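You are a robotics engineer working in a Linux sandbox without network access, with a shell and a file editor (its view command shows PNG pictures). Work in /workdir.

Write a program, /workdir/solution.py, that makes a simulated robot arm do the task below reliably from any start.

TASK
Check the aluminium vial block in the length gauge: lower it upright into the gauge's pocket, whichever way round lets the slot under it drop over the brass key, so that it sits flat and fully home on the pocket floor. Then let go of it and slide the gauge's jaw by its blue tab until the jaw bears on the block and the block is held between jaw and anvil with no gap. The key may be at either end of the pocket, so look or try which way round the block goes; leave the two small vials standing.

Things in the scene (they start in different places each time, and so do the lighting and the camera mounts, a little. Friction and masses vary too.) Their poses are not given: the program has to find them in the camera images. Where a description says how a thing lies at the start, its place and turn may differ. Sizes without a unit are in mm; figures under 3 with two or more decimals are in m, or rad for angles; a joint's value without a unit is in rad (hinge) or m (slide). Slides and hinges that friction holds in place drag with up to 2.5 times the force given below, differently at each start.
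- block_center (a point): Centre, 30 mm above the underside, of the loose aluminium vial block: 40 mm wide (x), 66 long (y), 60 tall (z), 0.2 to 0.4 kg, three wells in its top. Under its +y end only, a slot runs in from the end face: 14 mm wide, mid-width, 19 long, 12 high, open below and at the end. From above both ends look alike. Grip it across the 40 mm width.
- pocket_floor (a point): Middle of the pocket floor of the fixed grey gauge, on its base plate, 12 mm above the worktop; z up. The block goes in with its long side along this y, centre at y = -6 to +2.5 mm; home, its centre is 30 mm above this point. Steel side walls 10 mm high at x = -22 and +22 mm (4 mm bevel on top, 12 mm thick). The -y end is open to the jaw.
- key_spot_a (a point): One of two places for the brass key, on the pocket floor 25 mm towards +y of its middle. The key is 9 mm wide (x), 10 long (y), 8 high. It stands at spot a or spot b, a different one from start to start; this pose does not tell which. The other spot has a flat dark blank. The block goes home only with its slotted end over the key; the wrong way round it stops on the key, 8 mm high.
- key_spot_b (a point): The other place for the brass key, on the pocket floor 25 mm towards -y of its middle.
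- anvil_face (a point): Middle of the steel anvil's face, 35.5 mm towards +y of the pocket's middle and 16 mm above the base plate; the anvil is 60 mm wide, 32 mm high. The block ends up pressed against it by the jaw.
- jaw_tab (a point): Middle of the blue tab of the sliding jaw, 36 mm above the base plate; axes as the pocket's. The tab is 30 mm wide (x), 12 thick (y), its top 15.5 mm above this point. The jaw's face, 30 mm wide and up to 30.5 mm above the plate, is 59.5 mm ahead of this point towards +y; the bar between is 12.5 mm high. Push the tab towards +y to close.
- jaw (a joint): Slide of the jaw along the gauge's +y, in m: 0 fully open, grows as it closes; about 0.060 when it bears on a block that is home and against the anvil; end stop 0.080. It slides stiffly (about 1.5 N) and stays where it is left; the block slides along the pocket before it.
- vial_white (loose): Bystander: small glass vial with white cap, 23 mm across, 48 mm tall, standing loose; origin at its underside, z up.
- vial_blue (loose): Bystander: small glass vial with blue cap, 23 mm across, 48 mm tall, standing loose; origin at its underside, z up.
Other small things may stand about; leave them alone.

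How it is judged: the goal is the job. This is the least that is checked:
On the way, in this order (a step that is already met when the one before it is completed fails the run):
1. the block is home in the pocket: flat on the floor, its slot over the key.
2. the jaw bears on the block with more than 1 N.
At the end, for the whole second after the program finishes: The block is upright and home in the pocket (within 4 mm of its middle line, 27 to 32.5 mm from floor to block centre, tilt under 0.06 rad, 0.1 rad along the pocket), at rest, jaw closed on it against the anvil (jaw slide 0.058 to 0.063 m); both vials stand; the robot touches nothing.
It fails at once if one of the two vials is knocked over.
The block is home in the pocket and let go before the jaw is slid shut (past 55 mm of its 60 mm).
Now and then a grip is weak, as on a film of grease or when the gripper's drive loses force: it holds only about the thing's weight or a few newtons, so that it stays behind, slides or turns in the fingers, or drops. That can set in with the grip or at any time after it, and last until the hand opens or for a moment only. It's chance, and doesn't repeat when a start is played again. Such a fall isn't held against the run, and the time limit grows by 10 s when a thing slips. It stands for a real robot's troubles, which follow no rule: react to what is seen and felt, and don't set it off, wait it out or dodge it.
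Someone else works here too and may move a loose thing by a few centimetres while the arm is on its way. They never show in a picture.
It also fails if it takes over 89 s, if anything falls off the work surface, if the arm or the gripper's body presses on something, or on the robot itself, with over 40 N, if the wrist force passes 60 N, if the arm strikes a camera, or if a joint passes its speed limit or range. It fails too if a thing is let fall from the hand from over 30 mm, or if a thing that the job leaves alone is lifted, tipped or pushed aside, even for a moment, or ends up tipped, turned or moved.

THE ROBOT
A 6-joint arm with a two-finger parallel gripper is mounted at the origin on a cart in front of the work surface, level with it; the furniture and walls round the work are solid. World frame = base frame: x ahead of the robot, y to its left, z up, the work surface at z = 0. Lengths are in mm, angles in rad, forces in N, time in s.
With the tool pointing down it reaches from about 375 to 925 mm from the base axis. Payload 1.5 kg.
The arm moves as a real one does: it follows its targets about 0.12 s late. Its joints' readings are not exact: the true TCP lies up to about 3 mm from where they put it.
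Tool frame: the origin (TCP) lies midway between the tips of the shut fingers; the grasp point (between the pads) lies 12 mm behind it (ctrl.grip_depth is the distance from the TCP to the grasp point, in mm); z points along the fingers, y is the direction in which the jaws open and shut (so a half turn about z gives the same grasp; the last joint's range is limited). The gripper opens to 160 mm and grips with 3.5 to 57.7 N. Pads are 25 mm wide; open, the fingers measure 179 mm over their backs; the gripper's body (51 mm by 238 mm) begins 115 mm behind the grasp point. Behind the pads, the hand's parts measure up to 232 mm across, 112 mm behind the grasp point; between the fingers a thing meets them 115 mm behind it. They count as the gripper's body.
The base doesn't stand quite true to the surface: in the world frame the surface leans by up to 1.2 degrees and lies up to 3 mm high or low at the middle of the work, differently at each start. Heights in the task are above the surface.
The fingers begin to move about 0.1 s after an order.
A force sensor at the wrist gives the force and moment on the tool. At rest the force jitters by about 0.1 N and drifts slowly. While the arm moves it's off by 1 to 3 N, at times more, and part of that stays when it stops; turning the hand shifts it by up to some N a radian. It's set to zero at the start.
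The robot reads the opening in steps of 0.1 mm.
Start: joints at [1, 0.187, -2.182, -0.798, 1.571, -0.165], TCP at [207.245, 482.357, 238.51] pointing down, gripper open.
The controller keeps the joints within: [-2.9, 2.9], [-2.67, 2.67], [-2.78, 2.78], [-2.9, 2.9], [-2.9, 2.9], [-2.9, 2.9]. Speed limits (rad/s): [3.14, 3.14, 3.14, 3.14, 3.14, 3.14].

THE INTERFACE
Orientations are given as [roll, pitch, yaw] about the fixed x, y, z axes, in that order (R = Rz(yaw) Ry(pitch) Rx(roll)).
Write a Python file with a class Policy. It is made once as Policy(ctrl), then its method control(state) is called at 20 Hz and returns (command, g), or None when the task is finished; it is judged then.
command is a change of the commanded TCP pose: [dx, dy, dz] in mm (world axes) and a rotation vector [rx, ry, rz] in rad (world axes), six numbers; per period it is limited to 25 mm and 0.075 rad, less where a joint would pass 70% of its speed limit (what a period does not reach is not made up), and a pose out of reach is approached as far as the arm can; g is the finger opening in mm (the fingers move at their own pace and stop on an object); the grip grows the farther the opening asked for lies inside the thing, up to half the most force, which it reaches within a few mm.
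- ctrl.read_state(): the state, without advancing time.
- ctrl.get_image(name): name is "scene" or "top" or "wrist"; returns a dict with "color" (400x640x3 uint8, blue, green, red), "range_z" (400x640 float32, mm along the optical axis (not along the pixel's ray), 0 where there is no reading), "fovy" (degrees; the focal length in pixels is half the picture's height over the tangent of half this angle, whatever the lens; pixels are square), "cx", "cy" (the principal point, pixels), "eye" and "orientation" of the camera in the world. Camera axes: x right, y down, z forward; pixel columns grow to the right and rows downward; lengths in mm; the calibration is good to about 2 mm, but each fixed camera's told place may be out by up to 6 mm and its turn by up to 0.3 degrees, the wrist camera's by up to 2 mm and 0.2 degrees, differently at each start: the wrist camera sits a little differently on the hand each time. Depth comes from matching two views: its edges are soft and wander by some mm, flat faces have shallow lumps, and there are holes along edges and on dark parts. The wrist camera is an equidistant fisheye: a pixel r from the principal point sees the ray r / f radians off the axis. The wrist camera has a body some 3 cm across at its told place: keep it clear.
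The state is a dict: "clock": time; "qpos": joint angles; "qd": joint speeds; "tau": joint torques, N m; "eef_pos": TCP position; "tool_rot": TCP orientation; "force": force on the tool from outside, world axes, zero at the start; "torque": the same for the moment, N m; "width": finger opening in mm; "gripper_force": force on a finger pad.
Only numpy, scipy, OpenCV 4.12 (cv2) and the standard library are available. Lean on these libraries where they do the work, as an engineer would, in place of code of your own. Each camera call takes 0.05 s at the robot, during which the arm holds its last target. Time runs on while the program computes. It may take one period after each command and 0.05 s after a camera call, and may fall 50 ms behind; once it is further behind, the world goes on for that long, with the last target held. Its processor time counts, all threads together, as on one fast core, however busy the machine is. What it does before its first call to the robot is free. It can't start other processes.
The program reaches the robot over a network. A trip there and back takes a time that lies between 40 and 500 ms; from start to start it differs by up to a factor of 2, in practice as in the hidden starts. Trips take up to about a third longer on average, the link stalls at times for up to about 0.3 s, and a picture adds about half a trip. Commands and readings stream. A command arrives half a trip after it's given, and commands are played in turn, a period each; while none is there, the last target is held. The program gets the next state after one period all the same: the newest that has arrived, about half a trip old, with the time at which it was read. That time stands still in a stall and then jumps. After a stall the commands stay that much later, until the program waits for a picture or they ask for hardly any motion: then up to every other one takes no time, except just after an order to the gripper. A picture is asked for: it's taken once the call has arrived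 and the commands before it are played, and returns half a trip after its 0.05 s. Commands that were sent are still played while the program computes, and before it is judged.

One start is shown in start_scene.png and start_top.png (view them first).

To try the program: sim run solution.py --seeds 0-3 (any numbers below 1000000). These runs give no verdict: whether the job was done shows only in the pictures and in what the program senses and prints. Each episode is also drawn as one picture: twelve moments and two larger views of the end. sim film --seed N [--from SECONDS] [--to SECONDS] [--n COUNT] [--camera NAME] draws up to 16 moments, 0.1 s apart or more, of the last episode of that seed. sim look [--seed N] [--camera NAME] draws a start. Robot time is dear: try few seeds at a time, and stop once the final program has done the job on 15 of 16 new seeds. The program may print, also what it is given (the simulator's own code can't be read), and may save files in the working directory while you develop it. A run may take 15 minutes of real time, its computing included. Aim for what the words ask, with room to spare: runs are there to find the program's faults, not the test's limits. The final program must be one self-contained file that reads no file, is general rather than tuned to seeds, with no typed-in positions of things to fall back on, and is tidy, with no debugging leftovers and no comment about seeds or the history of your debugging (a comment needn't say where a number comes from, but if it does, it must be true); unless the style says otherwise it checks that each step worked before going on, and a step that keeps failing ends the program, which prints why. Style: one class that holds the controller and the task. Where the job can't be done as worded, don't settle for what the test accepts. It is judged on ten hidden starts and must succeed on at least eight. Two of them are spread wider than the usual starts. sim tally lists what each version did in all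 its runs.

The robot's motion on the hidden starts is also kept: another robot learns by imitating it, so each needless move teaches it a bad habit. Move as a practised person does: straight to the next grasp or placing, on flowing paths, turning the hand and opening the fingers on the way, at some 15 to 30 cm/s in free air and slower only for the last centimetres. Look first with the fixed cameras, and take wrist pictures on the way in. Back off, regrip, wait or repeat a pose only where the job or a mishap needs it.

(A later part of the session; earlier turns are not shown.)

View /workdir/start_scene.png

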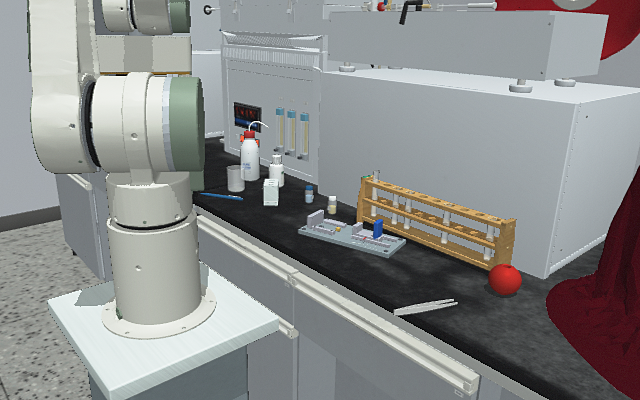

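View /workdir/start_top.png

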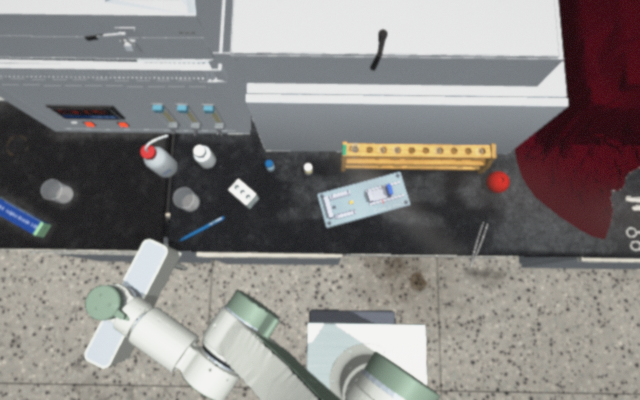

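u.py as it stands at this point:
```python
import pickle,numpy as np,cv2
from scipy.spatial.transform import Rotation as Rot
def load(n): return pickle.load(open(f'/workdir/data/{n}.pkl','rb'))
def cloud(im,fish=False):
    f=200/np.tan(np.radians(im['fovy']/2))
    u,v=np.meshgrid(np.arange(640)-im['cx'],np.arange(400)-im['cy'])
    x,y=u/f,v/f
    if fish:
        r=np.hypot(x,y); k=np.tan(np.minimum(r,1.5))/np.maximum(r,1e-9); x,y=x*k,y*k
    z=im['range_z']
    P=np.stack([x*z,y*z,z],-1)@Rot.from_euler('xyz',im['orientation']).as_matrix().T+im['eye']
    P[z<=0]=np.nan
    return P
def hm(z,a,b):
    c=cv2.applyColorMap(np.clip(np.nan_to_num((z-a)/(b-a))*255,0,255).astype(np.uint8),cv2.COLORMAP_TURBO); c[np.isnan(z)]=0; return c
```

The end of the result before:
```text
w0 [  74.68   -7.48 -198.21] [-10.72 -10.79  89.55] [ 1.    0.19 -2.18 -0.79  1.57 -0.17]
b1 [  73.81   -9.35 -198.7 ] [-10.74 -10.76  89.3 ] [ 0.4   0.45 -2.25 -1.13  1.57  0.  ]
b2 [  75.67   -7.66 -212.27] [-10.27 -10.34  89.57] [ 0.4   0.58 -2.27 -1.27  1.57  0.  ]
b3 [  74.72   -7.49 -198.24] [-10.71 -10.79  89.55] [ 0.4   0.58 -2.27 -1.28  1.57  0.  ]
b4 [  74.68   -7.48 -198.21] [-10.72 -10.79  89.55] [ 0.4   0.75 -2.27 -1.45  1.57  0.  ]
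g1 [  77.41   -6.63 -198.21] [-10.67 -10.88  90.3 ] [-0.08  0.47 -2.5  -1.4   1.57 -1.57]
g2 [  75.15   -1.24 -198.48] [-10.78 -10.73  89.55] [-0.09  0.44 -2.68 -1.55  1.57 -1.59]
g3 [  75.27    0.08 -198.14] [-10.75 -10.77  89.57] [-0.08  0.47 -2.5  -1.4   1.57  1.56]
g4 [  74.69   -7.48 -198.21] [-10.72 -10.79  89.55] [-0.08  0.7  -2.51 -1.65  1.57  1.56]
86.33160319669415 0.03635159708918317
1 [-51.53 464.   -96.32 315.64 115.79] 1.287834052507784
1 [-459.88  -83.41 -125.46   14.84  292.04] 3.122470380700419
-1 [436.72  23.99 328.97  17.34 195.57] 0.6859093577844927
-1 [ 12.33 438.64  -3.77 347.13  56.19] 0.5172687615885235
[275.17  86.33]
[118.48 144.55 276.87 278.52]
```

```bash
cd /workdir; cat > solution.py <<'E'
"""Seat the vial block in the length gauge, slot over the key, and slide the jaw shut.

Lengths are in mm, angles in rad, forces in N. Frames are 4x4 matrices. A hand pose is the vector
[x, y, z, yaw, lean_x, lean_y]: the hand points down, is turned by yaw and then leant by a horizontal
rotation vector, so that poses can be blended and yaw never wraps past the last joint's range.
"""
import itertools
from types import SimpleNamespace

import cv2
import numpy as np
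from scipy import ndimage
from scipy.interpolate import BSpline
from scipy.spatial.transform import Rotation

cv2.setNumThreads(1)

# Robot
PERIOD = 0.05
START_TARGET = np.array([207.245, 482.357, 238.51])  # the reading at the start sags below the target
WRIST_TO_TCP, SHOULDER_OFFSET = 275.0, 86.3
MIN_WRIST_RADIUS, MAX_LAST_JOINT = 380.0, 2.78
SPEED, ACCELERATION, MM_PER_RAD = 280.0, 900.0, 200.0
BUMP_FORCE = 13.0

# Block, in its own frame (origin at its centre, slot towards +y)
BLOCK_HALF = np.array([20.0, 33.0, 30.0])
SLOT_HALF_WIDTH, SLOT_LENGTH, SLOT_HEIGHT = 7.0, 19.0, 12.0

# Gauge, in the frame of the pocket floor
PLATE_HEIGHT = 12.0
PLATE_LOW, PLATE_HIGH = np.array([-50.0, -184.0]), np.array([50.0, 61.0])
KEY_Y, KEY_HEIGHT = 25.0, 8.0
SEAT_Y = -1.5
ANVIL_HEIGHT = 32.0
TAB_TOP, TAB_HALF_THICKNESS, TAB_OPEN_Y, TAB_SHUT_Y = 51.5, 6.0, -150.0, -90.0
PAD_HALF_WIDTH = 12.5

# Height map of the obstacles, and the clearances that it resolves
MAP_ORIGIN, MAP_CELL, MAP_SHAPE = np.array([200.0, -700.0]), 2.0, (320, 750)
MARGINS = np.arange(2.0, 20.0, 2.0)


class TaskFailed(Exception):
    """A step keeps failing; the message says why."""


class Policy:
    def __init__(self, ctrl):
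        self.ctrl = ctrl
        self.state = None
        self.pose = None            # commanded hand pose
        self.opening = 160.0        # commanded finger opening
        self.rays = {}              # pixel rays of each camera
        self.camera_in_hand = None
        self.table = None           # z = table @ (x, y, 1)
        self.table_edge = None
        self.gauge = None
        self.key_side = None        # +1: spot a, -1: spot b
        self.tab_y = None
        self.block = None           # last known frame of the loose block
        self.slot_evidence = 0.0    # > 0: the slot is under the +y end of self.block
        self.grip = None            # frame of the block in the hand while it is held
        self.top_points = None      # obstacles (x, y, height) as the top camera saw them
        self.wrist_points = np.empty((0, 3))
        self.maps = None
        self.steps = self.task()

    def control(self, state):
        self.state = state
        try:
            return next(self.steps), self.opening
        except StopIteration:
            print("Done: the block is home and the jaw bears on it.")
        except TaskFailed as failure:
            print(f"Giving up: {failure}")
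        return None

    # ------------------------------------------------------------------ the task

    def task(self):
        self.survey()
        in_view = False
        for _ in range(6):
            grasp = yield from self.pick(in_view)
            if grasp.spot is not None:
                yield from self.set_down(grasp)
            else:
                yield from self.insert(grasp)
            yield from self.let_go(grasp)
            yield from self.search_block()
            in_view = True
            if self.block_is_home():
                break
            print("The block is not home yet; taking it again.")
        else:
            raise TaskFailed("the block would not go home in the pocket")
        yield from self.close_jaw()

    def survey(self):
        """Find everything from the start pose."""
        self.pose = np.r_[START_TARGET, self.state["tool_rot"][2], 0.0, 0.0]
        for _ in range(3):
            top = self.picture("top")
            self.fit_table(top)
            self.gauge, self.block = self.find_gauge(top), self.find_block(top)
            if self.gauge is not None and self.block is not None:
                break
        else:
            raise TaskFailed("the top camera does not show both the gauge and the block")
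        self.key_side = self.find_key(top)
        self.top_points = self.obstacle_points(top)
        self.build_maps()
        for name in ("scene", "wrist"):
            self.slot_evidence += self.judge_slot(self.picture(name), self.block)

    def pick(self, in_view):
        """Grip the block; in_view says that the wrist camera has only just located it."""
        for _ in range(8):
            grasp = self.choose_grasp()
            goal = self.pose_of(self.block @ grasp.frame)
            hover = goal + [0, 0, grasp.depth + 40, 0, 0, 0]
            offset = goal - self.pose
            if not in_view or np.hypot(*offset[:2]) > 60 or np.linalg.norm(offset[3:]) > 0.6:
                yield from self.clear_block()
                self.opening = grasp.opening
                yield from self.follow(self.route(hover, sink=25))
                yield from self.search_block()
                in_view = True
                continue
            in_view = False
            self.opening = grasp.opening
            path = self.drop_path(goal, grasp.depth + 15)
            if not (yield from self.follow(path, slow=(grasp.depth + 5, 120))):
                print("The fingers met something on the way down.")
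                continue
            self.opening = grasp.width - 10
            yield from self.wait(1.5, lambda: self.state["gripper_force"] > 15
                                 or self.state["width"] < grasp.width - 5)
            if abs(self.state["width"] - grasp.width) < 3 and self.state["gripper_force"] > 15:
                self.grip = np.linalg.inv(grasp.frame)
                return grasp
            print("The grip did not take.")
            yield from self.let_go(grasp)
            yield from self.search_block()
            in_view = True
        raise TaskFailed("could not grip the block")

    def insert(self, grasp):
        """Carry the block to the pocket and lower it. Returns early if the grip is lost."""
        stops = 0
        for _ in range(5):
            end = 1 if self.slot_evidence * self.key_side >= 0 else -1
            hover = self.pocket_hover(end)
            if hover is None:
                yield from self.set_down(grasp)
                return
            rise = ANVIL_HEIGHT if self.over_gauge(self.pose[:3]) else 15
            arrived = yield from self.follow(self.route(hover, rise=rise), grasp)
            if not self.holding(grasp) or not self.look_in_hand(grasp):
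                print("The block slipped out of the fingers.")
                return
            seat = self.seat_pose(end)
            if not self.grip_is_sound(grasp, seat):
                print("The block shifted too far in the fingers.")
                yield from self.set_down(grasp)
                return
            if not arrived:
                continue
            height = yield from self.lower(seat, grasp)
            if not self.holding(grasp) or height < KEY_HEIGHT / 2:
                return
            print(f"The block stopped {height:.1f} mm above the pocket floor.")
            stops += 1
            if height < KEY_HEIGHT + 4 and (stops > 1 or abs(self.slot_evidence) < 3):
                self.slot_evidence, stops = -3.0 * end * self.key_side, 0
        raise TaskFailed("the block keeps stopping above the pocket floor")

    def set_down(self, grasp):
        """Stand the held block on a free spot of the worktop, to be gripped anew."""
        spot = grasp.spot if grasp.spot is not None else self.free_spot(self.held_block(), self.grip)
        if spot is None:
            raise TaskFailed("there is no free spot to stand the block on")
        goal = self.pose_of(spot @ np.linalg.inv(self.grip))
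        path = self.route(goal + [0, 0, 14, 0, 0, 0], rise=15, sink=10)
        yield from self.follow(path, grasp)
        if self.holding(grasp):
            yield from self.lower(goal, grasp)

    def lower(self, goal, grasp):
        """Lower the held block until it rests on something; returns how far above the goal that is."""
        path = self.drop_path(goal - [0, 0, 1.5, 0, 0, 0], ANVIL_HEIGHT + 4)
        rest = self.state["force"][2]

        def landed():
            return self.state["force"][2] - rest > 5

        yield from self.follow(path, grasp, slow=(13, 25), stop=landed, end_speed=8)
        yield from self.creep(np.array([0, 0, -8.0]), 6, lambda: landed() or not self.holding(grasp))
        yield from self.ease_off()
        return self.state["eef_pos"][2] - goal[2]

    def let_go(self, grasp):
        if self.grip is not None:
            self.block, self.grip = self.held_block(), None
        self.opening = min(grasp.opening, grasp.width + 20)
        yield from self.wait(1.0, lambda: self.state["width"] > grasp.width + 3)

    def clear_block(self):
        """Raise the fingers straight up if they are still beside the block."""
        tips = self.to_local(self.block, self.pose[:3])
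        if np.hypot(*tips[:2]) < 70 and tips[2] < BLOCK_HALF[2] + 5:
            rise = BLOCK_HALF[2] + 10 - tips[2]
            yield from self.follow(self.spline([self.pose, self.pose + [0, 0, rise, 0, 0, 0]]))

    def search_block(self):
        """Locate the loose block with the wrist camera, from higher up if it is not in sight."""
        for height in (None, 140, 210):
            if height is not None:
                yield from self.clear_block()
                self.opening = 110.0
                above = np.r_[self.block[:2, 3], self.table_z(self.block[:3, 3]) + height, self.pose[3], 0, 0]
                yield from self.follow(self.route(self.backed_off(above, self.hand_points(self.opening), 14)))
            if self.look_at_block():
                return
        raise TaskFailed("the block is not to be seen standing anywhere near where it was last")

    def block_is_home(self):
        local = np.linalg.inv(self.gauge) @ self.block
        x, y, z = local[:3, 3]
        inside = abs(x) < 4 and -12 < y < 5 and abs(local[1, 1]) > np.cos(0.1)
        if inside and 33 < z < 41 and abs(local[2, 0]) < 0.05:  # it rests on the key
            self.slot_evidence = -3.0 * np.sign(local[1, 1]) * self.key_side
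        return inside and abs(z - BLOCK_HALF[2]) < 2.5 and local[2, 2] > np.cos(0.06)

    def close_jaw(self):
        """Push the tab with the side of the shut fingers until the jaw bears on the block."""
        reach = TAB_HALF_THICKNESS + PAD_HALF_WIDTH
        along = self.gauge[:3, 1]
        for force in (11.0, 18.0, 25.0):
            behind, shut = self.push_poses(self.tab_y - reach - 14, TAB_SHUT_Y - reach)
            over = behind + [0, 0, TAB_TOP - 26 + 14, 0, 0, 0]
            short = shut - np.r_[3 * along, 0, 0, 0]
            path = self.route(over, rise=25, tail=[behind, behind + np.r_[12 * along, 0, 0, 0], short])
            rest = self.state["force"] @ along

            def bearing():
                return rest - self.state["force"] @ along > force

            def shut_fingers_when_clear():
                tips = self.to_local(self.gauge, self.pose[:3])
                if tips[2] > TAB_TOP + 4 and tips[1] < -45:
                    self.opening = 0.0
                return bearing()

            stroke = TAB_SHUT_Y - self.tab_y + 8
            yield from self.follow(path, slow=(stroke, 70), stop=shut_fingers_when_clear, end_speed=15,
                                   bump=force + 5)
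            if self.to_local(self.gauge, self.pose[:3])[2] < TAB_TOP - 10:
                yield from self.creep(15 * along, 20, bearing)
            pressed = bearing()
            back = self.pose - np.r_[20 * along, 0, 0, 0]
            away = back + [0, 0, 65, 0, 0, 0]

            def open_fingers_when_clear():
                if self.pose[2] > back[2] + 10:
                    self.opening = 70.0
                return False

            yield from self.follow(self.spline([self.pose, back, away]), stop=open_fingers_when_clear, bump=np.inf)
            yield from self.wait(1.0, lambda: self.state["width"] > 60)
            view = self.picture("wrist")
            self.update_gauge(view)
            if pressed and abs(self.tab_y - TAB_SHUT_Y) < 2.5:
                return
            print(f"The jaw is {TAB_SHUT_Y - self.tab_y:.1f} mm from shut; pushing again.")
        raise TaskFailed("the jaw would not close on the block")

    def holding(self, grasp):
        return self.state["width"] > grasp.width - 3

    def held_block(self):
        return self.frame_of(self.pose) @ self.grip

    def grip_is_sound(self, grasp, seat):
        """Whether the block, as it now sits in the fingers, can still be seated."""
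        tips = np.linalg.inv(self.grip)[:3, 3]
        return (tips[2] < BLOCK_HALF[2] - 10 and np.linalg.norm(seat[4:]) < 0.65
                and self.reachable(seat) and self.clearance(seat, self.body_points(grasp.width)) >= 0)

    # ------------------------------------------------------------------ choosing grasps and poses

    def grasps(self, across_width):
        """Grasps from above as frames of the TCP in the block, with a cost for being unusual."""
        width = 2 * BLOCK_HALF[0 if across_width else 1]
        turns = (np.pi / 2, -np.pi / 2) if across_width else (0.0, np.pi)
        depths = (34.0, 24.0) if across_width else (23.0,)
        for turn, lean, depth, gap in itertools.product(turns, (0, 0.25, -0.25, 0.5, -0.5), depths, (36, 24, 14)):
            rotation = Rotation.from_euler("ZXY", [turn, np.pi, lean]).as_matrix()
            tips = [0, 0, BLOCK_HALF[2] - depth] + self.ctrl.grip_depth * (rotation[:, 2] + [0, 0, 1])
            yield SimpleNamespace(frame=self.frame(rotation, tips), width=width, opening=width + gap, depth=depth,
                                  cost=(36 - gap) / 30 + (depths[0] - depth) / 20, spot=None)

    def choose_grasp(self):
        """Grip across the width. Where the hand has no room for that, first draw the block out by its ends."""
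        grasp = self.best_grasp(self.block, across_width=True)
        if grasp is not None:
            return grasp
        for option in sorted(self.grasps(across_width=False), key=self.pick_cost):
            if self.pick_clearance(self.block, option) >= 6:
                option.spot = self.free_spot(self.block, np.linalg.inv(option.frame))
                if option.spot is not None and not self.over_gauge(self.block[:3, 3], -30) and self.pocket_has_room():
                    return option
                break
        grasp = self.best_grasp(self.block, across_width=False)
        if grasp is None:
            raise TaskFailed("the hand has no room to grip the block and seat it")
        return grasp

    def best_grasp(self, block, across_width):
        """The quickest grasp that leaves the hand room both at the block and at the pocket."""
        ends = (1, -1) if abs(self.slot_evidence) < 1 else (np.sign(self.slot_evidence) * self.key_side,)
        options = []
        for grasp in self.grasps(across_width):
            start = self.pose_of(block @ grasp.frame)
            seats = [self.pose_of(self.seat_frame(end) @ grasp.frame) for end in ends]
            turn = np.mean([abs(seat[3] - start[3]) + 2 * np.linalg.norm(seat[4:]) for seat in seats])
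            options.append((self.pick_cost(grasp, block) + turn / 1.4, grasp, seats))
        best, best_cost = None, np.inf
        for cost, grasp, seats in sorted(options, key=lambda option: option[0]):
            if cost >= best_cost:
                break
            at_pocket = max(self.seat_clearance(seat, grasp) for seat in seats)
            at_block = self.pick_clearance(block, grasp) if at_pocket >= 2 else -1
            cost += 0.2 * max(0, 10 - at_pocket) + 0.3 * max(0, 12 - at_block)
            if at_block >= 4 and cost < best_cost:
                best, best_cost = grasp, cost
        return best

    def pick_cost(self, grasp, block=None):
        pose = self.pose_of((self.block if block is None else block) @ grasp.frame)
        return grasp.cost + abs(pose[3] - self.pose[3]) / 1.4 + 2 * np.linalg.norm(pose[4:])

    def pick_clearance(self, block, grasp):
        pose = self.pose_of(block @ grasp.frame)
        if not self.reachable(pose):
            return -1
        points = self.hand_points(grasp.opening)
        if self.over_gauge(block[:3, 3], -30):  # the gauge's own parts are lower than the fingers come
            points = self.body_points(grasp.opening)
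        return self.clearance(pose, points)

    def seat_clearance(self, seat, grasp):
        return self.clearance(seat, self.body_points(grasp.width + 20)) if self.reachable(seat) else -1

    def pocket_has_room(self):
        return any(self.seat_clearance(self.pose_of(self.seat_frame(1) @ grasp.frame), grasp) >= 2
                   for grasp in self.grasps(across_width=True))

    def free_spot(self, block, grip):
        """The nearest place where the block can stand and be gripped across its width."""
        heading = np.arctan2(block[1, 0], block[0, 0])
        shifts = itertools.product(np.arange(-160.0, 41, 20), np.arange(-200.0, 201, 25))
        carried = np.vstack([self.hand_points(90), self.to_world(grip, self.block_points())])
        for shift in sorted(shifts, key=lambda s: np.hypot(*s)):
            centre = block[:2, 3] + shift
            spot = self.table_frame(centre, heading, BLOCK_HALF[2])
            pose = self.pose_of(spot @ np.linalg.inv(grip))
            if centre[0] < self.table_edge + 55 or not self.reachable(pose) or self.clearance(pose, carried) < 12:
                continue
            upright = [g for g in self.grasps(across_width=True) if g.cost == 0 and g.frame[2, 2] < -0.99]
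            if any(self.pick_clearance(spot, grasp) >= 14 for grasp in upright):
                return spot
        return None

    def seat_frame(self, end):
        """Where the block belongs; end is +1 when its +y end is to face the anvil."""
        return self.gauge @ self.frame(np.diag([end, end, 1.0]), [0, SEAT_Y, BLOCK_HALF[2]])

    def seat_pose(self, end):
        return self.pose_of(self.seat_frame(end) @ np.linalg.inv(self.grip))

    def pocket_hover(self, end):
        seat = self.seat_pose(end)
        body = self.body_points(self.state["width"])
        if not self.reachable(seat) or self.clearance(seat, body) < 0:
            return None
        return self.backed_off(seat + [0, 0, ANVIL_HEIGHT + 13, 0, 0, 0], body, 14)

    def backed_off(self, pose, points, wanted):
        """The pose, drawn towards the robot as far as it takes to have the wanted clearance."""
        for shift in np.arange(0.0, 160, 5):
            option = pose - [shift, 0, 0, 0, 0, 0]
            if self.reachable(option) and self.clearance(option, points) >= wanted:
                return option
        return pose

    def push_poses(self, first_y, last_y):
        """Hand poses at both ends of the jaw's stroke, leant about the stroke where the wall is close."""
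        best, best_cost = None, np.inf
        for turn, lean in itertools.product((np.pi / 2, -np.pi / 2), (0, 0.1, -0.1, 0.2, -0.2, 0.35, -0.35)):
            rotation = Rotation.from_euler("YZX", [lean, turn, np.pi]).as_matrix()
            poses = [self.pose_of(self.gauge @ self.frame(rotation, [0, y, 26])) for y in (first_y, last_y)]
            room = min(self.clearance(pose, self.body_points(0)) for pose in poses)
            cost = abs(poses[0][3] - self.pose[3]) + abs(lean) + 0.1 * max(0, 14 - room)
            if room >= 2 and all(map(self.reachable, poses)) and cost < best_cost:
                best, best_cost = poses, cost
        if best is None:
            raise TaskFailed("the hand has no room to push the tab")
        return best

    # ------------------------------------------------------------------ paths and motion

    @staticmethod
    def spline(controls, samples=200):
        """A smooth path of poses that runs along the given corners and rounds them."""
        controls = np.array(controls)
        degree = min(2, len(controls) - 1)
        knots = np.r_[np.zeros(degree), np.linspace(0, 1, len(controls) - degree + 1), np.ones(degree)]
        return BSpline(knots, controls, degree)(np.linspace(0, 1, samples))

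    def drop_path(self, goal, height):
        """Line up above the goal and come straight down on it from the given height."""
        start = self.pose
        if np.hypot(*(goal - start)[:2]) > 6 and start[2] < goal[2] + height:
            up = np.r_[start[:2], goal[2] + height, start[3:]]
            return self.spline([start, up, goal + [0, 0, height, 0, 0, 0], goal])
        room = start[2] - goal[2]
        above = [goal + [0, 0, z, 0, 0, 0] for z in (min(height + 10, 0.9 * room), min(height - 10, 0.6 * room))]
        return self.spline([start, *above, goal])

    def route(self, goal, rise=0.0, sink=0.0, tail=()):
        """The quickest of a family of arcs to the goal that keeps the hand and its load clear of things."""
        start = self.pose
        up = np.array([0, 0, 1.0, 0, 0, 0])
        options = []
        for extra, bulge, turns in itertools.product((0, 20, 45, 80, 130), (0, 30, 60, 100, 150),
                                                     ((0.2, 0.8), (0, 1), (0, 0.5), (0.5, 1))):
            middle = [start + (goal - start) * share for share in (0.2, 0.8)]
            cruise = min(start[2] + rise, goal[2] + sink) if self.grip is None else max(start[2] + rise, goal[2])
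            for pose, share in zip(middle, turns):
                pose[0] = max(pose[0] - bulge, min(self.table_edge + 55, pose[0]))
                pose[2] = max(pose[2], cruise + extra) if extra or rise else pose[2]
                pose[3:] = start[3:] + (goal - start)[3:] * share
            controls = [start] + [start + up * rise] * (rise > 0) + middle + [goal + up * sink] * (sink > 0) + [goal]
            path = self.spline(controls, 32)
            options.append((self.step_lengths(path).sum() / SPEED, path, controls))
        width = self.state["width"] if self.grip is not None else max(self.opening, 40)
        points = self.hand_points(width)
        if self.grip is not None:
            points = np.vstack([points, self.to_world(self.grip, self.block_points())])
        best, best_cost = None, np.inf
        for cost, path, controls in sorted(options, key=lambda option: option[0]):
            if cost >= best_cost:
                break
            cost += self.path_risk(path, points)
            if cost < best_cost:
                best, best_cost = controls, cost
        return self.spline(best + list(tail))

    def path_risk(self, path, points):
        """A cost, in seconds, for passing close to things or to the arm's limits."""
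        frames = self.frame_of(path)
        room = self.clearances(frames, points)
        steps = self.step_lengths(path)
        from_ends = np.minimum(np.r_[0, np.cumsum(steps)], np.r_[np.cumsum(steps[::-1])[::-1], 0])
        wanted = np.minimum(14, min(room[0], room[-1]) + 0.3 * from_ends)
        risk = 0.004 * np.sum(np.maximum(0, wanted - room) ** 2) + np.sum(room < np.minimum(wanted, 3))
        risk += np.sum(~self.reachable(path))
        if self.grip is not None:  # rather go round the things on the worktop than over them
            shadow = self.to_world(frames @ self.grip, self.block_points()).reshape(-1, 3)
            tall = self.maps[3][self.cells(shadow)] > 30
            risk += 0.4 * np.any(tall & ~self.over_gauge(shadow, 25))
        return risk

    @staticmethod
    def step_lengths(path):
        return np.linalg.norm(np.diff(path, axis=0) * np.repeat([1, MM_PER_RAD], 3), axis=1)

    def timed(self, path, slow, end_speed):
        """One pose per period along the path, within the limits on speed and acceleration."""
        path = path[np.r_[True, self.step_lengths(path) > 1e-6]]
        if len(path) < 3:
            return path
        steps = self.step_lengths(path)
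        travelled = np.r_[0, np.cumsum(steps)]
        tangents = np.diff(path[:, :3], axis=0) / steps[:, None]
        bend = np.linalg.norm(np.diff(tangents, axis=0), axis=1) / (0.5 * (steps[1:] + steps[:-1]))
        limit = np.r_[0, np.minimum(SPEED, np.sqrt(1.5 * ACCELERATION / (bend + 1e-9))), end_speed]
        if slow is not None:
            limit = np.where(travelled[-1] - travelled <= slow[0], np.minimum(limit, slow[1]), limit)
        gain = 2 * ACCELERATION * travelled
        forward = np.minimum.accumulate(limit ** 2 - gain) + gain
        backward = np.minimum.accumulate((limit ** 2 + gain)[::-1])[::-1] - gain
        speed = np.sqrt(np.maximum(np.minimum(forward, backward), 0))
        times = np.r_[0, np.cumsum(2 * steps / (speed[1:] + speed[:-1] + 1e-9))]
        ticks = np.linspace(0, times[-1], int(np.ceil(times[-1] / PERIOD)) + 1)[1:]
        return np.column_stack([np.interp(ticks, times, column) for column in path.T])

    def step_to(self, pose):
        """The command that moves the target to the pose."""
        turn = self.frame_of(pose)[:3, :3] @ self.frame_of(self.pose)[:3, :3].T
        command = np.r_[pose[:3] - self.pose[:3], Rotation.from_matrix(turn).as_rotvec()]
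        self.pose = pose.copy()
        return command

    def follow(self, path, grasp=None, slow=None, stop=None, end_speed=0.0, bump=BUMP_FORCE):
        """Run along the path; slow is (distance, speed) for its last part.

        Returns False if it ended early: on a bump, on losing the grasp, or because stop() said so.
        """
        rest = self.state["force"].copy()
        for pose in self.timed(path, slow, end_speed):
            if (grasp is not None and not self.holding(grasp)) or (stop is not None and stop()):
                return False
            if np.linalg.norm(self.state["force"] - rest) > bump:
                yield from self.ease_off()
                return False
            yield self.step_to(pose)
        return True

    def creep(self, velocity, distance, stop):
        for _ in range(int(distance / (np.linalg.norm(velocity) * PERIOD))):
            if stop():
                return
            yield self.step_to(self.pose + np.r_[velocity * PERIOD, 0, 0, 0])

    def ease_off(self):
        """Bring the target back to where the hand was held up, so that it stops pressing."""
        back = self.state["eef_pos"] - self.pose[:3]
        count = int(np.linalg.norm(back) / 20) + 1
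        for _ in range(count):
            yield self.step_to(self.pose + np.r_[back / count, 0, 0, 0])

    def wait(self, seconds, until):
        for _ in range(int(seconds / PERIOD)):
            if until():
                return
            yield np.zeros(6)

    # ------------------------------------------------------------------ frames and reach

    @staticmethod
    def frame(rotation, origin):
        result = np.zeros(np.shape(rotation)[:-2] + (4, 4))
        result[..., :3, :3], result[..., :3, 3], result[..., 3, 3] = rotation, origin, 1
        return result

    @staticmethod
    def to_world(frame, points):
        origin = frame[..., None, :3, 3] if frame.ndim > 2 else frame[:3, 3]
        return points @ np.swapaxes(frame[..., :3, :3], -1, -2) + origin

    @staticmethod
    def to_local(frame, points):
        return (points - frame[:3, 3]) @ frame[:3, :3]

    def frame_of(self, pose):
        zero = np.zeros_like(pose[..., 0])
        lean = Rotation.from_rotvec(np.stack([pose[..., 4], pose[..., 5], zero], -1))
        down = Rotation.from_euler("xyz", np.stack([zero + np.pi, zero, pose[..., 3]], -1))
        return self.frame((lean * down).as_matrix(), pose[..., :3])

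    def pose_of(self, frame):
        axis = np.cross([0, 0, -1.0], frame[:3, 2])
        lean = axis * np.arccos(np.clip(-frame[2, 2], -1, 1)) / max(np.linalg.norm(axis), 1e-9)
        upright = Rotation.from_rotvec(-lean).apply(frame[:3, 0])
        base = self.base_angle(frame)[0]
        yaw = base + (np.arctan2(upright[1], upright[0]) - base + np.pi) % (2 * np.pi) - np.pi
        return np.r_[frame[:3, 3], yaw, lean[:2]]

    @staticmethod
    def base_angle(frame):
        """The first joint's angle and the wrist's distance from the base axis."""
        wrist = frame[..., :2, 3] - WRIST_TO_TCP * frame[..., :2, 2]
        radius = np.maximum(np.linalg.norm(wrist, axis=-1), SHOULDER_OFFSET)
        return np.arctan2(wrist[..., 1], wrist[..., 0]) - np.arcsin(SHOULDER_OFFSET / radius), radius

    def reachable(self, pose):
        base, radius = self.base_angle(self.frame_of(pose))
        return (radius > MIN_WRIST_RADIUS) & (np.abs(pose[..., 3] - base) < MAX_LAST_JOINT)

    def table_z(self, points):
        return points[..., 0] * self.table[0] + points[..., 1] * self.table[1] + self.table[2]

    def table_frame(self, centre, heading, height):
        """A frame parallel to the worktop, with its x axis at the heading."""
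        lean = Rotation.from_rotvec([self.table[1], -self.table[0], 0])
        origin = np.r_[centre[:2], self.table_z(np.asarray(centre)) + height]
        return self.frame((lean * Rotation.from_euler("z", heading)).as_matrix(), origin)

    def over_gauge(self, points, margin=0.0):
        local = self.to_local(self.gauge, points)[..., :2]
        return np.all((local > PLATE_LOW - margin) & (local < PLATE_HIGH + margin), axis=-1)

    # ------------------------------------------------------------------ obstacles

    @staticmethod
    def grid(xs, ys, zs):
        return np.stack(np.meshgrid(xs, ys, zs), -1).reshape(-1, 3).astype(float)

    def block_points(self):
        return self.grid(np.linspace(-20, 20, 5), np.linspace(-33, 33, 7), [-BLOCK_HALF[2]])

    def body_points(self, opening):
        """The undersides of the finger carriages, the body, the camera and the wrist, in the tool frame."""
        carriage = min(116, opening / 2 + 55)
        angles = np.linspace(0, 2 * np.pi, 16, endpoint=False)
        ring = np.column_stack([np.cos(angles), np.sin(angles), np.zeros(16)])
        camera = np.zeros(3) + (self.camera_in_hand[:3, 3] if self.camera_in_hand is not None else 0)
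        return np.vstack([
            self.grid([-18, 0, 18], np.linspace(-carriage, carriage, 15), [-104]),
            self.grid(np.linspace(-25.5, 25.5, 4), np.linspace(-119, 119, 21), [-126]),
            self.grid([-25.5, 25.5], np.linspace(-119, 119, 7), [-170, -210]),
            ring * 24 + camera + [0, 0, 22], ring * 24 + camera - [0, 0, 22],
            ring * 48 - [0, 0, 215], ring * 48 - [0, 0, 330]])

    def hand_points(self, opening):
        sides = np.outer([-1, 1], opening / 2 + np.array([0, 5, 11])).ravel()
        fingers = self.grid(np.linspace(-PAD_HALF_WIDTH, PAD_HALF_WIDTH, 4), sides, [0, -45])
        return np.vstack([fingers, self.body_points(opening)])

    @staticmethod
    def cells(points):
        index = ((points[..., :2] - MAP_ORIGIN) / MAP_CELL + 0.5).astype(int)
        return np.clip(index[..., 0], 0, MAP_SHAPE[0] - 1), np.clip(index[..., 1], 0, MAP_SHAPE[1] - 1)

    def obstacle_points(self, view):
        """(x, y, height) of what stands on the worktop, apart from the block and the robot."""
        stride = 2 if view.fisheye else 1
        points, height, depth = (a[::stride, ::stride] for a in (view.points, view.height, view.depth))
        kernel = np.ones((3, 3), np.uint8)
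        jump = cv2.morphologyEx(np.ascontiguousarray(depth), cv2.MORPH_GRADIENT, kernel)
        robot = view.hand[::stride, ::stride] if view.fisheye else (points[..., 0] < self.table_edge) & (height > 40)
        keep = (height > 8) & (depth < 700 if view.fisheye else True) & (jump < (30 if view.fisheye else 90))
        keep &= ~cv2.dilate(robot.astype(np.uint8), kernel, iterations=2 if view.fisheye else 5).astype(bool)
        points, height = points[keep], height[keep]
        on_block = np.all(np.abs(self.to_local(self.block, points)) < BLOCK_HALF + 9, axis=1)
        return np.column_stack([points[:, :2], height])[~on_block & (points[:, 0] > self.table_edge)]

    def update_obstacles(self, view):
        """Replace what the wrist camera can see now by what it does see."""
        hidden = cv2.dilate(view.hand.astype(np.uint8), np.ones((9, 9), np.uint8)).astype(bool)
        seen_depth = np.where(hidden | (view.depth > 700), 0, view.depth).astype(np.float32)

        def unseen(points):
            world = points + np.outer(self.table_z(points), [0, 0, 1])
            depth = self.to_local(view.frame, world)[:, 2]
            column, row = np.round(self.project(view, world)).astype(int).T
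            inside = (depth > 50) & (column >= 0) & (column < 640) & (row >= 0) & (row < 400)
            inside[inside] = seen_depth[row[inside], column[inside]] > depth[inside] - 15
            return points[~inside]

        self.top_points = unseen(self.top_points)
        self.wrist_points = np.vstack([unseen(self.wrist_points), self.obstacle_points(view)])
        self.build_maps()

    def build_maps(self):
        """Height maps of the obstacles, grown by each of the margins."""
        heights = np.full(MAP_SHAPE, -99.0, np.float32)
        for points in (self.top_points, self.wrist_points):
            np.maximum.at(heights, self.cells(points), points[:, 2].astype(np.float32))
        self.maps = []
        for index, margin in enumerate(MARGINS):
            shape = cv2.MORPH_RECT if index % 2 else cv2.MORPH_CROSS
            heights = cv2.dilate(heights, cv2.getStructuringElement(shape, (3, 3)))
            self.maps.append(heights + np.float32(0.7 * margin))

    def clearances(self, frames, points):
        """For each hand frame, how far the points stay from obstacles; -1 if they all but touch."""
        world = self.to_world(frames, points)
        owner = np.repeat(np.arange(len(frames)), len(points))
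        world = world.reshape(-1, 3)
        (rows, columns), height = self.cells(world), world[:, 2] - self.table_z(world)
        room = np.full(len(frames), MARGINS[-1])
        for grown, smaller in zip(self.maps[::-1], np.r_[MARGINS[-2::-1], -1]):
            close = height < grown[rows, columns]
            rows, columns, height, owner = rows[close], columns[close], height[close], owner[close]
            room[owner] = smaller
        return room

    def clearance(self, pose, points):
        return self.clearances(self.frame_of(pose[None]), points)[0]

    # ------------------------------------------------------------------ pictures

    def picture(self, name):
        image = self.ctrl.get_image(name)
        self.state = self.ctrl.read_state()
        view = SimpleNamespace(fisheye=name == "wrist", color=image["color"],
                               focal=200 / np.tan(np.radians(image["fovy"]) / 2),
                               centre=np.array([image["cx"], image["cy"]]))
        view.frame = self.frame(Rotation.from_euler("xyz", image["orientation"]).as_matrix(), image["eye"])
        view.gray = cv2.cvtColor(view.color, cv2.COLOR_BGR2GRAY).astype(np.float32)
        view.depth = cv2.medianBlur(image["range_z"], 3)
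        if name not in self.rays:
            flat = (np.stack(np.meshgrid(np.arange(640), np.arange(400)), -1) - view.centre) / view.focal
            if view.fisheye:
                angle = np.maximum(np.linalg.norm(flat, axis=-1, keepdims=True), 1e-9)
                flat *= np.tan(angle) / angle
            self.rays[name] = np.dstack([flat, np.ones((400, 640))]).astype(np.float32)
        view.rays = self.rays[name]
        local = view.rays * np.where(view.depth > 0, view.depth, np.float32(np.nan))[..., None]
        view.points = cv2.transform(local, view.frame[:3])
        view.hand = np.zeros((400, 640), bool)
        if view.fisheye:
            if self.camera_in_hand is None:
                tool = Rotation.from_euler("xyz", self.state["tool_rot"]).as_matrix()
                self.camera_in_hand = np.linalg.inv(self.frame(tool, self.state["eef_pos"])) @ view.frame
            view.tool = view.frame @ np.linalg.inv(self.camera_in_hand)
            x, y, z = cv2.split(cv2.transform(local, self.camera_in_hand[:3]))
            narrow, wide = sorted((self.state["width"] / 2, self.opening / 2))
            narrow = self.state["width"] / 2 if self.grip is not None else narrow
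            fingers = (np.abs(x) < 18) & (np.abs(y) > narrow - 1.5) & (np.abs(y) < wide + 18) & (z < 5)
            view.hand = fingers | ((np.abs(x) < 35) & (np.abs(y) < 125) & (z < -85))
        if self.table is not None:
            view.height = view.points[..., 2] - self.table_z(view.points).astype(np.float32)
        return view

    def project(self, view, points):
        local = self.to_local(view.frame, points)
        if not view.fisheye:
            return view.centre + view.focal * local[..., :2] / local[..., 2:]
        radius = np.maximum(np.linalg.norm(local[..., :2], axis=-1, keepdims=True), 1e-9)
        return view.centre + view.focal * np.arctan2(radius, local[..., 2:]) * local[..., :2] / radius

    @staticmethod
    def sample(image, pixels):
        """Interpolated values at (column, row) positions; NaN outside the picture."""
        return ndimage.map_coordinates(image, [pixels[..., 1], pixels[..., 0]], order=1, cval=np.nan)

    def on_plane(self, view, mask, origin, normal):
        """Where the rays of the masked pixels meet a plane."""
        rays, eye = view.rays[mask] @ view.frame[:3, :3].T, view.frame[:3, 3]
        return eye + rays * ((origin - eye) @ normal / (rays @ normal))[:, None]

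    def fit_table(self, view):
        points = view.points[::3, ::3].reshape(-1, 3).astype(float)
        if view.fisheye:
            points = points[(np.abs(points[:, 2] - self.table_z(points)) < 20) & (points[:, 0] > self.table_edge + 10)
                            & (np.linalg.norm(points[:, :2] - view.tool[:2, 3], axis=1) < 250)]
            points = points[~self.over_gauge(points, 15)]
        else:  # the worktop lies ahead of the cart
            radius = np.linalg.norm(points[:, :2], axis=1)
            points = points[(np.abs(points[:, 2]) < 30) & (points[:, 0] > 280) & (radius < 750)]
        if len(points) > 500:
            design, near = np.column_stack([points[:, :2], np.ones(len(points))]), slice(None)
            for tolerance in (8, 5, 3, 2, 2) if view.fisheye else (10, 6, 4, 4, 4):
                self.table = np.linalg.lstsq(design[near], points[near, 2], rcond=None)[0]
                near = np.abs(design @ self.table - points[:, 2]) < tolerance
            if not view.fisheye:
                self.table_edge = np.percentile(points[near, 0], 0.5)
        if self.table is None:
            raise TaskFailed("the top camera does not show the worktop")
        view.height = view.points[..., 2] - self.table_z(view.points).astype(np.float32)

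    def fit_outline(self, view, frame, low, high, reaches):
        """Shift and turn a frame in its plane until the rectangle low..high lies on a bright face's outline.

        Searches wider than 4 mm use the step in depth, narrower ones the step in brightness.
        Returns the frame and how many mm of outline were found along its x and its y.
        """
        spacing, spots, normals = 2.0, [], []
        for axis, (bound, sign) in itertools.product((0, 1), ((low, -1), (high, 1))):
            run = np.arange(low[1 - axis] + 3, high[1 - axis] - 2, spacing)
            spot, normal = np.zeros((2, len(run), 3))
            spot[:, axis], spot[:, 1 - axis], normal[:, axis] = bound[axis], run, sign
            spots.append(spot)
            normals.append(normal)
        spots, normals = np.vstack(spots), np.vstack(normals)
        middle = np.r_[(low + high) / 2, 0]
        design = np.column_stack([normals[:, :2], np.cross(spots - middle, normals)[:, 2] / 50])
        above = cv2.transform(view.points, np.linalg.inv(frame)[2:3])
        brightness = np.log(view.gray + 20)
        found = np.zeros(2)
        for reach in reaches:
            def across(image, offsets):
                probes = spots[:, None] + normals[:, None] * offsets[..., None]
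                return self.sample(image, self.project(view, self.to_world(frame, probes)))

            offsets = np.linspace(-reach - 1, reach + 1, 41)
            profile = np.clip(across(above, offsets), -8, -2) / 6 if reach > 4 else across(brightness, offsets)
            fall = -ndimage.gaussian_filter1d(profile, 1.5, axis=1, order=1) / (offsets[1] - offsets[0])
            fall = np.nan_to_num(fall)
            peak = np.argmax(fall, axis=1)
            weights = np.maximum(fall - 0.6 * fall.max(axis=1, keepdims=True), 0) + 1e-12
            weights *= np.abs(np.arange(41) - peak[:, None]) < 8
            edge = weights @ offsets / weights.sum(axis=1)
            good = (fall.max(axis=1) > 0.05) & (peak > 1) & (peak < 39)
            if view.fisheye:
                inner, outer = across(above, edge[:, None] + [-4, 4]).T
                good &= (np.abs(inner) < 4) & ~(outer > -4)
            if good.sum() < 10:
                return frame, np.zeros(2)
            change, trust = np.zeros(3), good.astype(float)
            for scale in reach * np.array([0.8, 0.5, 0.3, 0.2, 0.2]):
                change = np.linalg.solve((design.T * trust) @ design + 0.1 * np.eye(3), (design.T * trust) @ edge)
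                trust = good / (1 + ((edge - design @ change) / scale) ** 2) ** 2
            found = spacing * trust @ np.abs(normals[:, [1, 0]])
            turn = Rotation.from_euler("z", change[2] / 50).as_matrix()
            frame = frame @ self.frame(turn, middle - turn @ middle + np.r_[change[:2], 0])
        return frame, found

    # ------------------------------------------------------------------ the gauge

    @staticmethod
    def blue_mask(view):
        return cv2.inRange(cv2.cvtColor(view.color, cv2.COLOR_BGR2HSV), (100, 130, 60), (125, 255, 255)) > 0

    def find_gauge(self, view):
        """Try the plate in every direction about each tall blue thing, and fit the one that matches."""
        labels, count = ndimage.label(self.blue_mask(view) & (view.height > 25) & (view.height < 85))
        plate = ((view.gray > 90) & (view.height > 4) & (view.height < 50)).astype(np.float32)
        inner = np.vstack([self.grid([-44, 44], np.linspace(-178, 55, 12), [0]),
                           self.grid([-25, 0, 25], [-178, 55], [0])])
        outer = inner + 12 * np.column_stack([np.sign(inner[:, 0]) * (np.abs(inner[:, 0]) > 40),
                                              np.sign(inner[:, 1]) * (np.abs(inner[:, 0]) < 40), inner[:, 2]])
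        headings, slides = np.arange(0, 2 * np.pi, 0.04), np.arange(TAB_OPEN_Y, TAB_SHUT_Y, 5)
        turns = Rotation.from_euler("z", headings[:, None]).as_matrix()
        best, best_score = None, 0.6
        for label in range(1, count + 1):
            mask = labels == label
            if not 15 < mask.sum() < 250:
                continue
            tab = self.table_frame(np.nanmedian(view.points[mask], axis=0), 0, PLATE_HEIGHT)
            for slide in slides:
                frames = tab @ self.frame(turns, turns[:, :, 1] * -slide)
                on, off = (self.sample(plate, self.project(view, self.to_world(frames, p))) for p in (inner, outer))
                scores = np.nan_to_num(on - off).mean(axis=1)
                if scores.max() > best_score:
                    best, best_score = frames[scores.argmax()], scores.max()
        if best is None:
            return None
        gauge = self.fit_outline(view, best, PLATE_LOW, PLATE_HIGH, (4, 4, 4, 3))[0]
        self.tab_y = self.find_tab(view, gauge)
        return gauge if self.tab_y is not None else None

    def find_tab(self, view, gauge):
        """The tab's place along the gauge, from the top edge on its far side from the camera."""
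        ys = np.arange(TAB_OPEN_Y - 30, TAB_SHUT_Y + 30, 0.25)
        probes = self.to_world(gauge, self.grid([-6, -3, 0, 3, 6], ys, [TAB_TOP - 1]))
        blue = self.sample(self.blue_mask(view).astype(np.float32), self.project(view, probes))
        covered = ys[blue.reshape(len(ys), -1).mean(axis=1) > 0.5]
        if len(covered) < 20:
            return None
        eye = self.to_local(gauge, view.frame[:3, 3])[1]
        return covered[0] + TAB_HALF_THICKNESS if eye > covered.mean() else covered[-1] - TAB_HALF_THICKNESS

    def find_key(self, view):
        yellow = cv2.cvtColor(view.color, cv2.COLOR_BGR2LAB)[..., 2].astype(np.float32)
        patch = self.grid([-4, 0, 4], [-4, 0, 4], [KEY_HEIGHT])
        a, b = (self.sample(yellow, self.project(view, self.to_world(self.gauge, patch + [0, y, 0]))).mean()
                for y in (KEY_Y, -KEY_Y))
        return 1 if a > b else -1

    def update_gauge(self, view):
        """Refit the worktop and the gauge in a wrist picture; the top camera's points shift along."""
        self.fit_table(view)
        guess = self.table_frame(self.gauge[:2, 3], np.arctan2(self.gauge[1, 0], self.gauge[0, 0]), PLATE_HEIGHT)
        gauge, found = self.fit_outline(view, guess, PLATE_LOW, PLATE_HIGH, (20, 8, 3, 2))
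        if found[0] < 25 or found[1] < 60:
            self.gauge = guess
            return
        self.top_points[:, :2] += gauge[:2, 3] - self.gauge[:2, 3]
        self.gauge = gauge

    # ------------------------------------------------------------------ the block

    def find_block(self, view, near=None, radius=np.inf):
        """The block's frame from its top face, a flat bright rectangle of the right size; +y is either end."""
        saturation = cv2.cvtColor(view.color, cv2.COLOR_BGR2HSV)[..., 1]
        plain = (view.gray > 80) & (saturation < 70) & ~view.hand
        mask = plain & (view.height > 51) & (view.height < 220)
        if near is not None:
            mask &= np.hypot(view.points[..., 0] - near[0], view.points[..., 1] - near[1]) < radius
        else:
            mask &= view.height < 72
        labels, _ = ndimage.label(mask)
        best, best_error = None, 12.0
        for label, window in enumerate(ndimage.find_objects(labels), 1):
            points = view.points[window][labels[window] == label].astype(float)
            area = len(points) * (np.linalg.norm(points[0] - view.frame[:3, 3]) / view.focal) ** 2
            if not 700 < area < 12000:
                continue
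            origin, normal = self.top_plane(points, view.fisheye)
            if normal is None:
                continue
            window = tuple(slice(max(0, part.start - 25), part.stop + 25) for part in window)
            flat = plain[window] & (np.abs((view.points[window] - origin) @ normal) < (2.5 if view.fisheye else 9))
            parts, _ = ndimage.label(flat)
            votes = np.bincount(parts[labels[window] == label], minlength=2)
            face = np.zeros_like(mask)
            face[window] = ndimage.binary_opening(ndimage.binary_fill_holes(parts == 1 + votes[1:].argmax()))
            if face.sum() < 50:
                continue
            lean = Rotation.align_vectors([normal], [[0, 0, 1]])[0].as_matrix()
            spots = (self.on_plane(view, face, origin, normal) - origin) @ lean
            centre, size, angle = cv2.minAreaRect(spots[:, :2].astype(np.float32))
            fill = cv2.contourArea(cv2.convexHull(spots[:, :2].astype(np.float32))) / (size[0] * size[1])
            error = np.abs(np.sort(size) - 2 * BLOCK_HALF[:2] + 1).sum() + 50 * max(0, 0.9 - fill)
            if error < best_error:
                turn = Rotation.from_euler("z", angle + (90 if size[0] > size[1] else 0), degrees=True).as_matrix()
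                best, best_error = self.frame(lean @ turn, origin + lean @ np.r_[centre, 0]), error
        if best is None:
            return None
        top = self.fit_outline(view, best, -BLOCK_HALF[:2], BLOCK_HALF[:2], (3.5, 2) if view.fisheye else (4, 4))[0]
        return top @ self.frame(np.eye(3), [0, 0, -BLOCK_HALF[2]])

    def top_plane(self, points, may_lean):
        """A point and the normal of the upward plane that holds most of the points."""
        level = self.table_frame(points[0], 0, 0)[:3, 2]
        if not may_lean:
            return self.table_frame(points.mean(axis=0), 0, 2 * BLOCK_HALF[2])[:3, 3], level
        random = np.random.default_rng(0)
        points = points[random.permutation(len(points))[:600]]
        a, b, c = points[random.integers(len(points), size=(3, 80))]
        normals = np.cross(b - a, c - a)
        normals /= np.linalg.norm(normals, axis=1, keepdims=True) + 1e-9
        close = np.abs(points @ normals.T - np.sum(a * normals, axis=1)) < 1.0
        close &= np.abs(normals[:, 2]) > 0.6
        close = close[:, close.sum(axis=0).argmax()]
        if close.sum() < 30:
            return None, None
        for _ in range(3):
            origin = points[close].mean(axis=0)
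            normal = np.linalg.svd(points[close] - origin, full_matrices=False)[2][2]
            close = np.abs((points - origin) @ normal) < 1.0
        return origin, normal * np.sign(normal[2])

    @staticmethod
    def same_way_round(block, earlier):
        return block if block[:3, 1] @ earlier[:3, 1] >= 0 else block @ np.diag([-1.0, -1, 1, 1])

    def look_at_block(self):
        view = self.picture("wrist")
        self.update_gauge(view)
        block = self.find_block(view, self.block[:3, 3], 220)
        if block is None:
            return False
        block = self.same_way_round(block, self.block)
        if abs(block[:3, 1] @ self.block[:3, 1]) < 0.5:
            self.slot_evidence = 0.0
        level = self.table_frame(block[:2, 3], np.arctan2(block[1, 0], block[0, 0]), BLOCK_HALF[2])
        standing = abs(block[2, 3] - level[2, 3]) < 3 and block[:3, 2] @ level[:3, 2] > np.cos(0.06)
        if standing:  # the worktop gives the truer normal
            level[:2, 3] += BLOCK_HALF[2] * (block[:2, 2] - level[:2, 2])
        self.block = level if standing else block
        if standing:
            self.slot_evidence += self.judge_slot(view, self.block)
        self.update_obstacles(view)
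        return True

    def look_in_hand(self, grasp):
        """Measure the gauge and the held block in one picture, so that the camera's errors cancel."""
        view = self.picture("wrist")
        self.update_gauge(view)
        expected = view.tool @ self.grip
        block = self.find_block(view, expected[:3, 3], 90)
        if block is None:
            return self.holding(grasp)
        self.block = self.same_way_round(block, expected)
        seen = np.linalg.inv(view.tool) @ self.block
        # The pads keep the block square; it can only slide and swing between them.
        swing = Rotation.from_matrix(seen[:3, :3] @ self.grip[:3, :3].T).as_rotvec()[1]
        rotation = Rotation.from_euler("y", swing if abs(swing) > 0.03 else 0).as_matrix() @ self.grip[:3, :3]
        self.grip = self.frame(rotation, seen[:3, 3] + BLOCK_HALF[2] * (seen[:3, 2] - rotation[:, 2]))
        self.update_obstacles(view)
        return self.holding(grasp)

    def judge_slot(self, view, block):
        """Evidence that the slot is under the block's +y end, from the end face turned to the camera.

        Through the slot one sees the dark worktop, where a closed end is as bright as beside it.
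        """
        eye = self.to_local(block, view.frame[:3, 3])
        end = np.sign(eye[1])
        spots = self.grid(np.linspace(-6, 6, 13), [end * BLOCK_HALF[1]], np.linspace(1, 11, 11) - BLOCK_HALF[2])
        rays = spots - eye
        floor = spots + rays * ((-BLOCK_HALF[2] - spots[:, 2]) / rays[:, 2])[:, None]
        spots = spots[(np.abs(floor[:, 0]) < SLOT_HALF_WIDTH) & (end * floor[:, 1] > BLOCK_HALF[1] - SLOT_LENGTH)]
        if abs(eye[1]) < BLOCK_HALF[1] + 10 or len(spots) < 10:
            return 0.0
        pixels = self.project(view, self.to_world(block, spots))
        area = cv2.contourArea(cv2.convexHull(pixels.astype(np.float32)))
        shift = self.outline_shift(view, block)
        values = []
        for side in (0, -13, 13):
            probes = self.to_world(block, spots + [side, 0, 0])
            pixels = self.project(view, probes) + shift
            gap = self.to_local(view.frame, probes)[:, 2] - self.sample(view.depth, pixels)
            gap[self.sample((view.depth == 0).astype(np.float32), pixels) > 0] = 0
            if not np.mean(gap < (25 if view.fisheye else 60)) > 0.8:
                return 0.0
            values.append(self.sample(view.gray, pixels).mean())
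        darkness = 1 - values[0] / min(values[1:])
        return end * min(area, 8.0) * np.clip((darkness - 0.12) / 0.12, -1, 1)

    def outline_shift(self, view, block):
        """The shift in pixels that lays the block's visible edges on the picture's."""
        eye = self.to_local(block, view.frame[:3, 3])
        pixels, normals, rim = [], [], []
        for axis, a, b in itertools.product(range(3), (-1, 1), (-1, 1)):
            first, second = (axis + 1) % 3, (axis + 2) % 3
            facing = int(a * eye[first] > BLOCK_HALF[first]) + int(b * eye[second] > BLOCK_HALF[second])
            if facing == 0:
                continue
            line = np.zeros((9, 3))
            line[:, axis], line[:, first], line[:, second] = np.linspace(-0.8, 0.8, 9), a, b
            line = self.project(view, self.to_world(block, line * BLOCK_HALF))
            normal = (line[-1] - line[0])[::-1] * [1, -1]
            normal *= np.sign(normal @ (line[4] - self.project(view, block[:3, 3]))) / (np.linalg.norm(normal) + 1e-9)
            pixels.append(line)
            normals.append(np.tile(normal, (9, 1)))
            rim.append(np.full(9, facing == 1))
        pixels, normals, rim = (np.concatenate(parts) for parts in (pixels, normals, rim))
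        brightness = np.log(view.gray + 20)
        best = np.zeros(2)
        for steps in (np.arange(-8.0, 9), np.arange(-1, 1.1, 0.25)):
            shifts = best + self.grid(steps, steps, [0])[:, None, :2]
            fall = self.sample(brightness, pixels + shifts - normals) - self.sample(brightness, pixels + shifts + normals)
            score = np.nan_to_num(np.minimum(np.where(rim, fall, np.abs(fall)), 0.6)).sum(axis=1)
            best = shifts[score.argmax(), 0]
        return best
E
cat > t4.py <<'E'
from u import *
import time,sys,glob
import solution as S
np.set_printoptions(precision=2,suppress=True,linewidth=200)
class C:
    grip_depth=11.5
    def __init__(s,d): s.d=d
    def get_image(s,n): return s.d[n]
    def read_state(s): return s.d['st']
tiles=[]
for i in range(24):
    d=load(f'cap_{i}');p=S.Policy(C(d));p.state=d['st'];t=time.process_time()
    p.survey();t=time.process_time()-t
    ev=[];row=[]
    for n in ('scene','wrist'):
        v=p.picture(n);ev.append(p.judge_slot(v,p.block));sh=p.outline_shift(v,p.block)
        c=(p.project(v,p.block[:3,3])+sh);r=24 if n=='scene' else 40;k=200/(2*r)
        I=cv2.resize(cv2.getRectSubPix(v.color,(2*r,2*r),tuple(c)),(200,200),interpolation=cv2.INTER_CUBIC)
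        for q in p.to_world(p.block,p.grid([-20,20],[-33,33],[-30,30])):
            cv2.circle(I,tuple(((p.project(v,q)+sh-c)*k+99.5).astype(int)),1,(0,0,255) if p.to_local(p.block,q)[1]>0 else (0,255,0),-1)
        cv2.putText(I,f'{i} {ev[-1]:.1f}',(2,14),0,.5,(0,255,255));row.append(I)
    tiles.append(np.hstack(row))
    t1=time.process_time();g=p.choose_grasp();t1=time.process_time()-t1
    q=p.pose_of(p.block@g.frame)
    print(i,f'{t:.2f} {t1:.2f}','B',p.block[:3,3],'G',p.gauge[:3,3],round(p.tab_y,1),p.key_side,'edge',round(p.table_edge),np.array(ev),'grasp',q[3:],g.width,g.opening,g.depth,p.pick_clearance(p.block,g),p.seat_clearance(p.pose_of(p.seat_frame(1)@g.frame),g),g.spot is not None)
cv2.imwrite('m.png',np.vstack([np.hstack(tiles[i:i+4]) for i in range(0,24,4)]))
E
python3 t4.py
```

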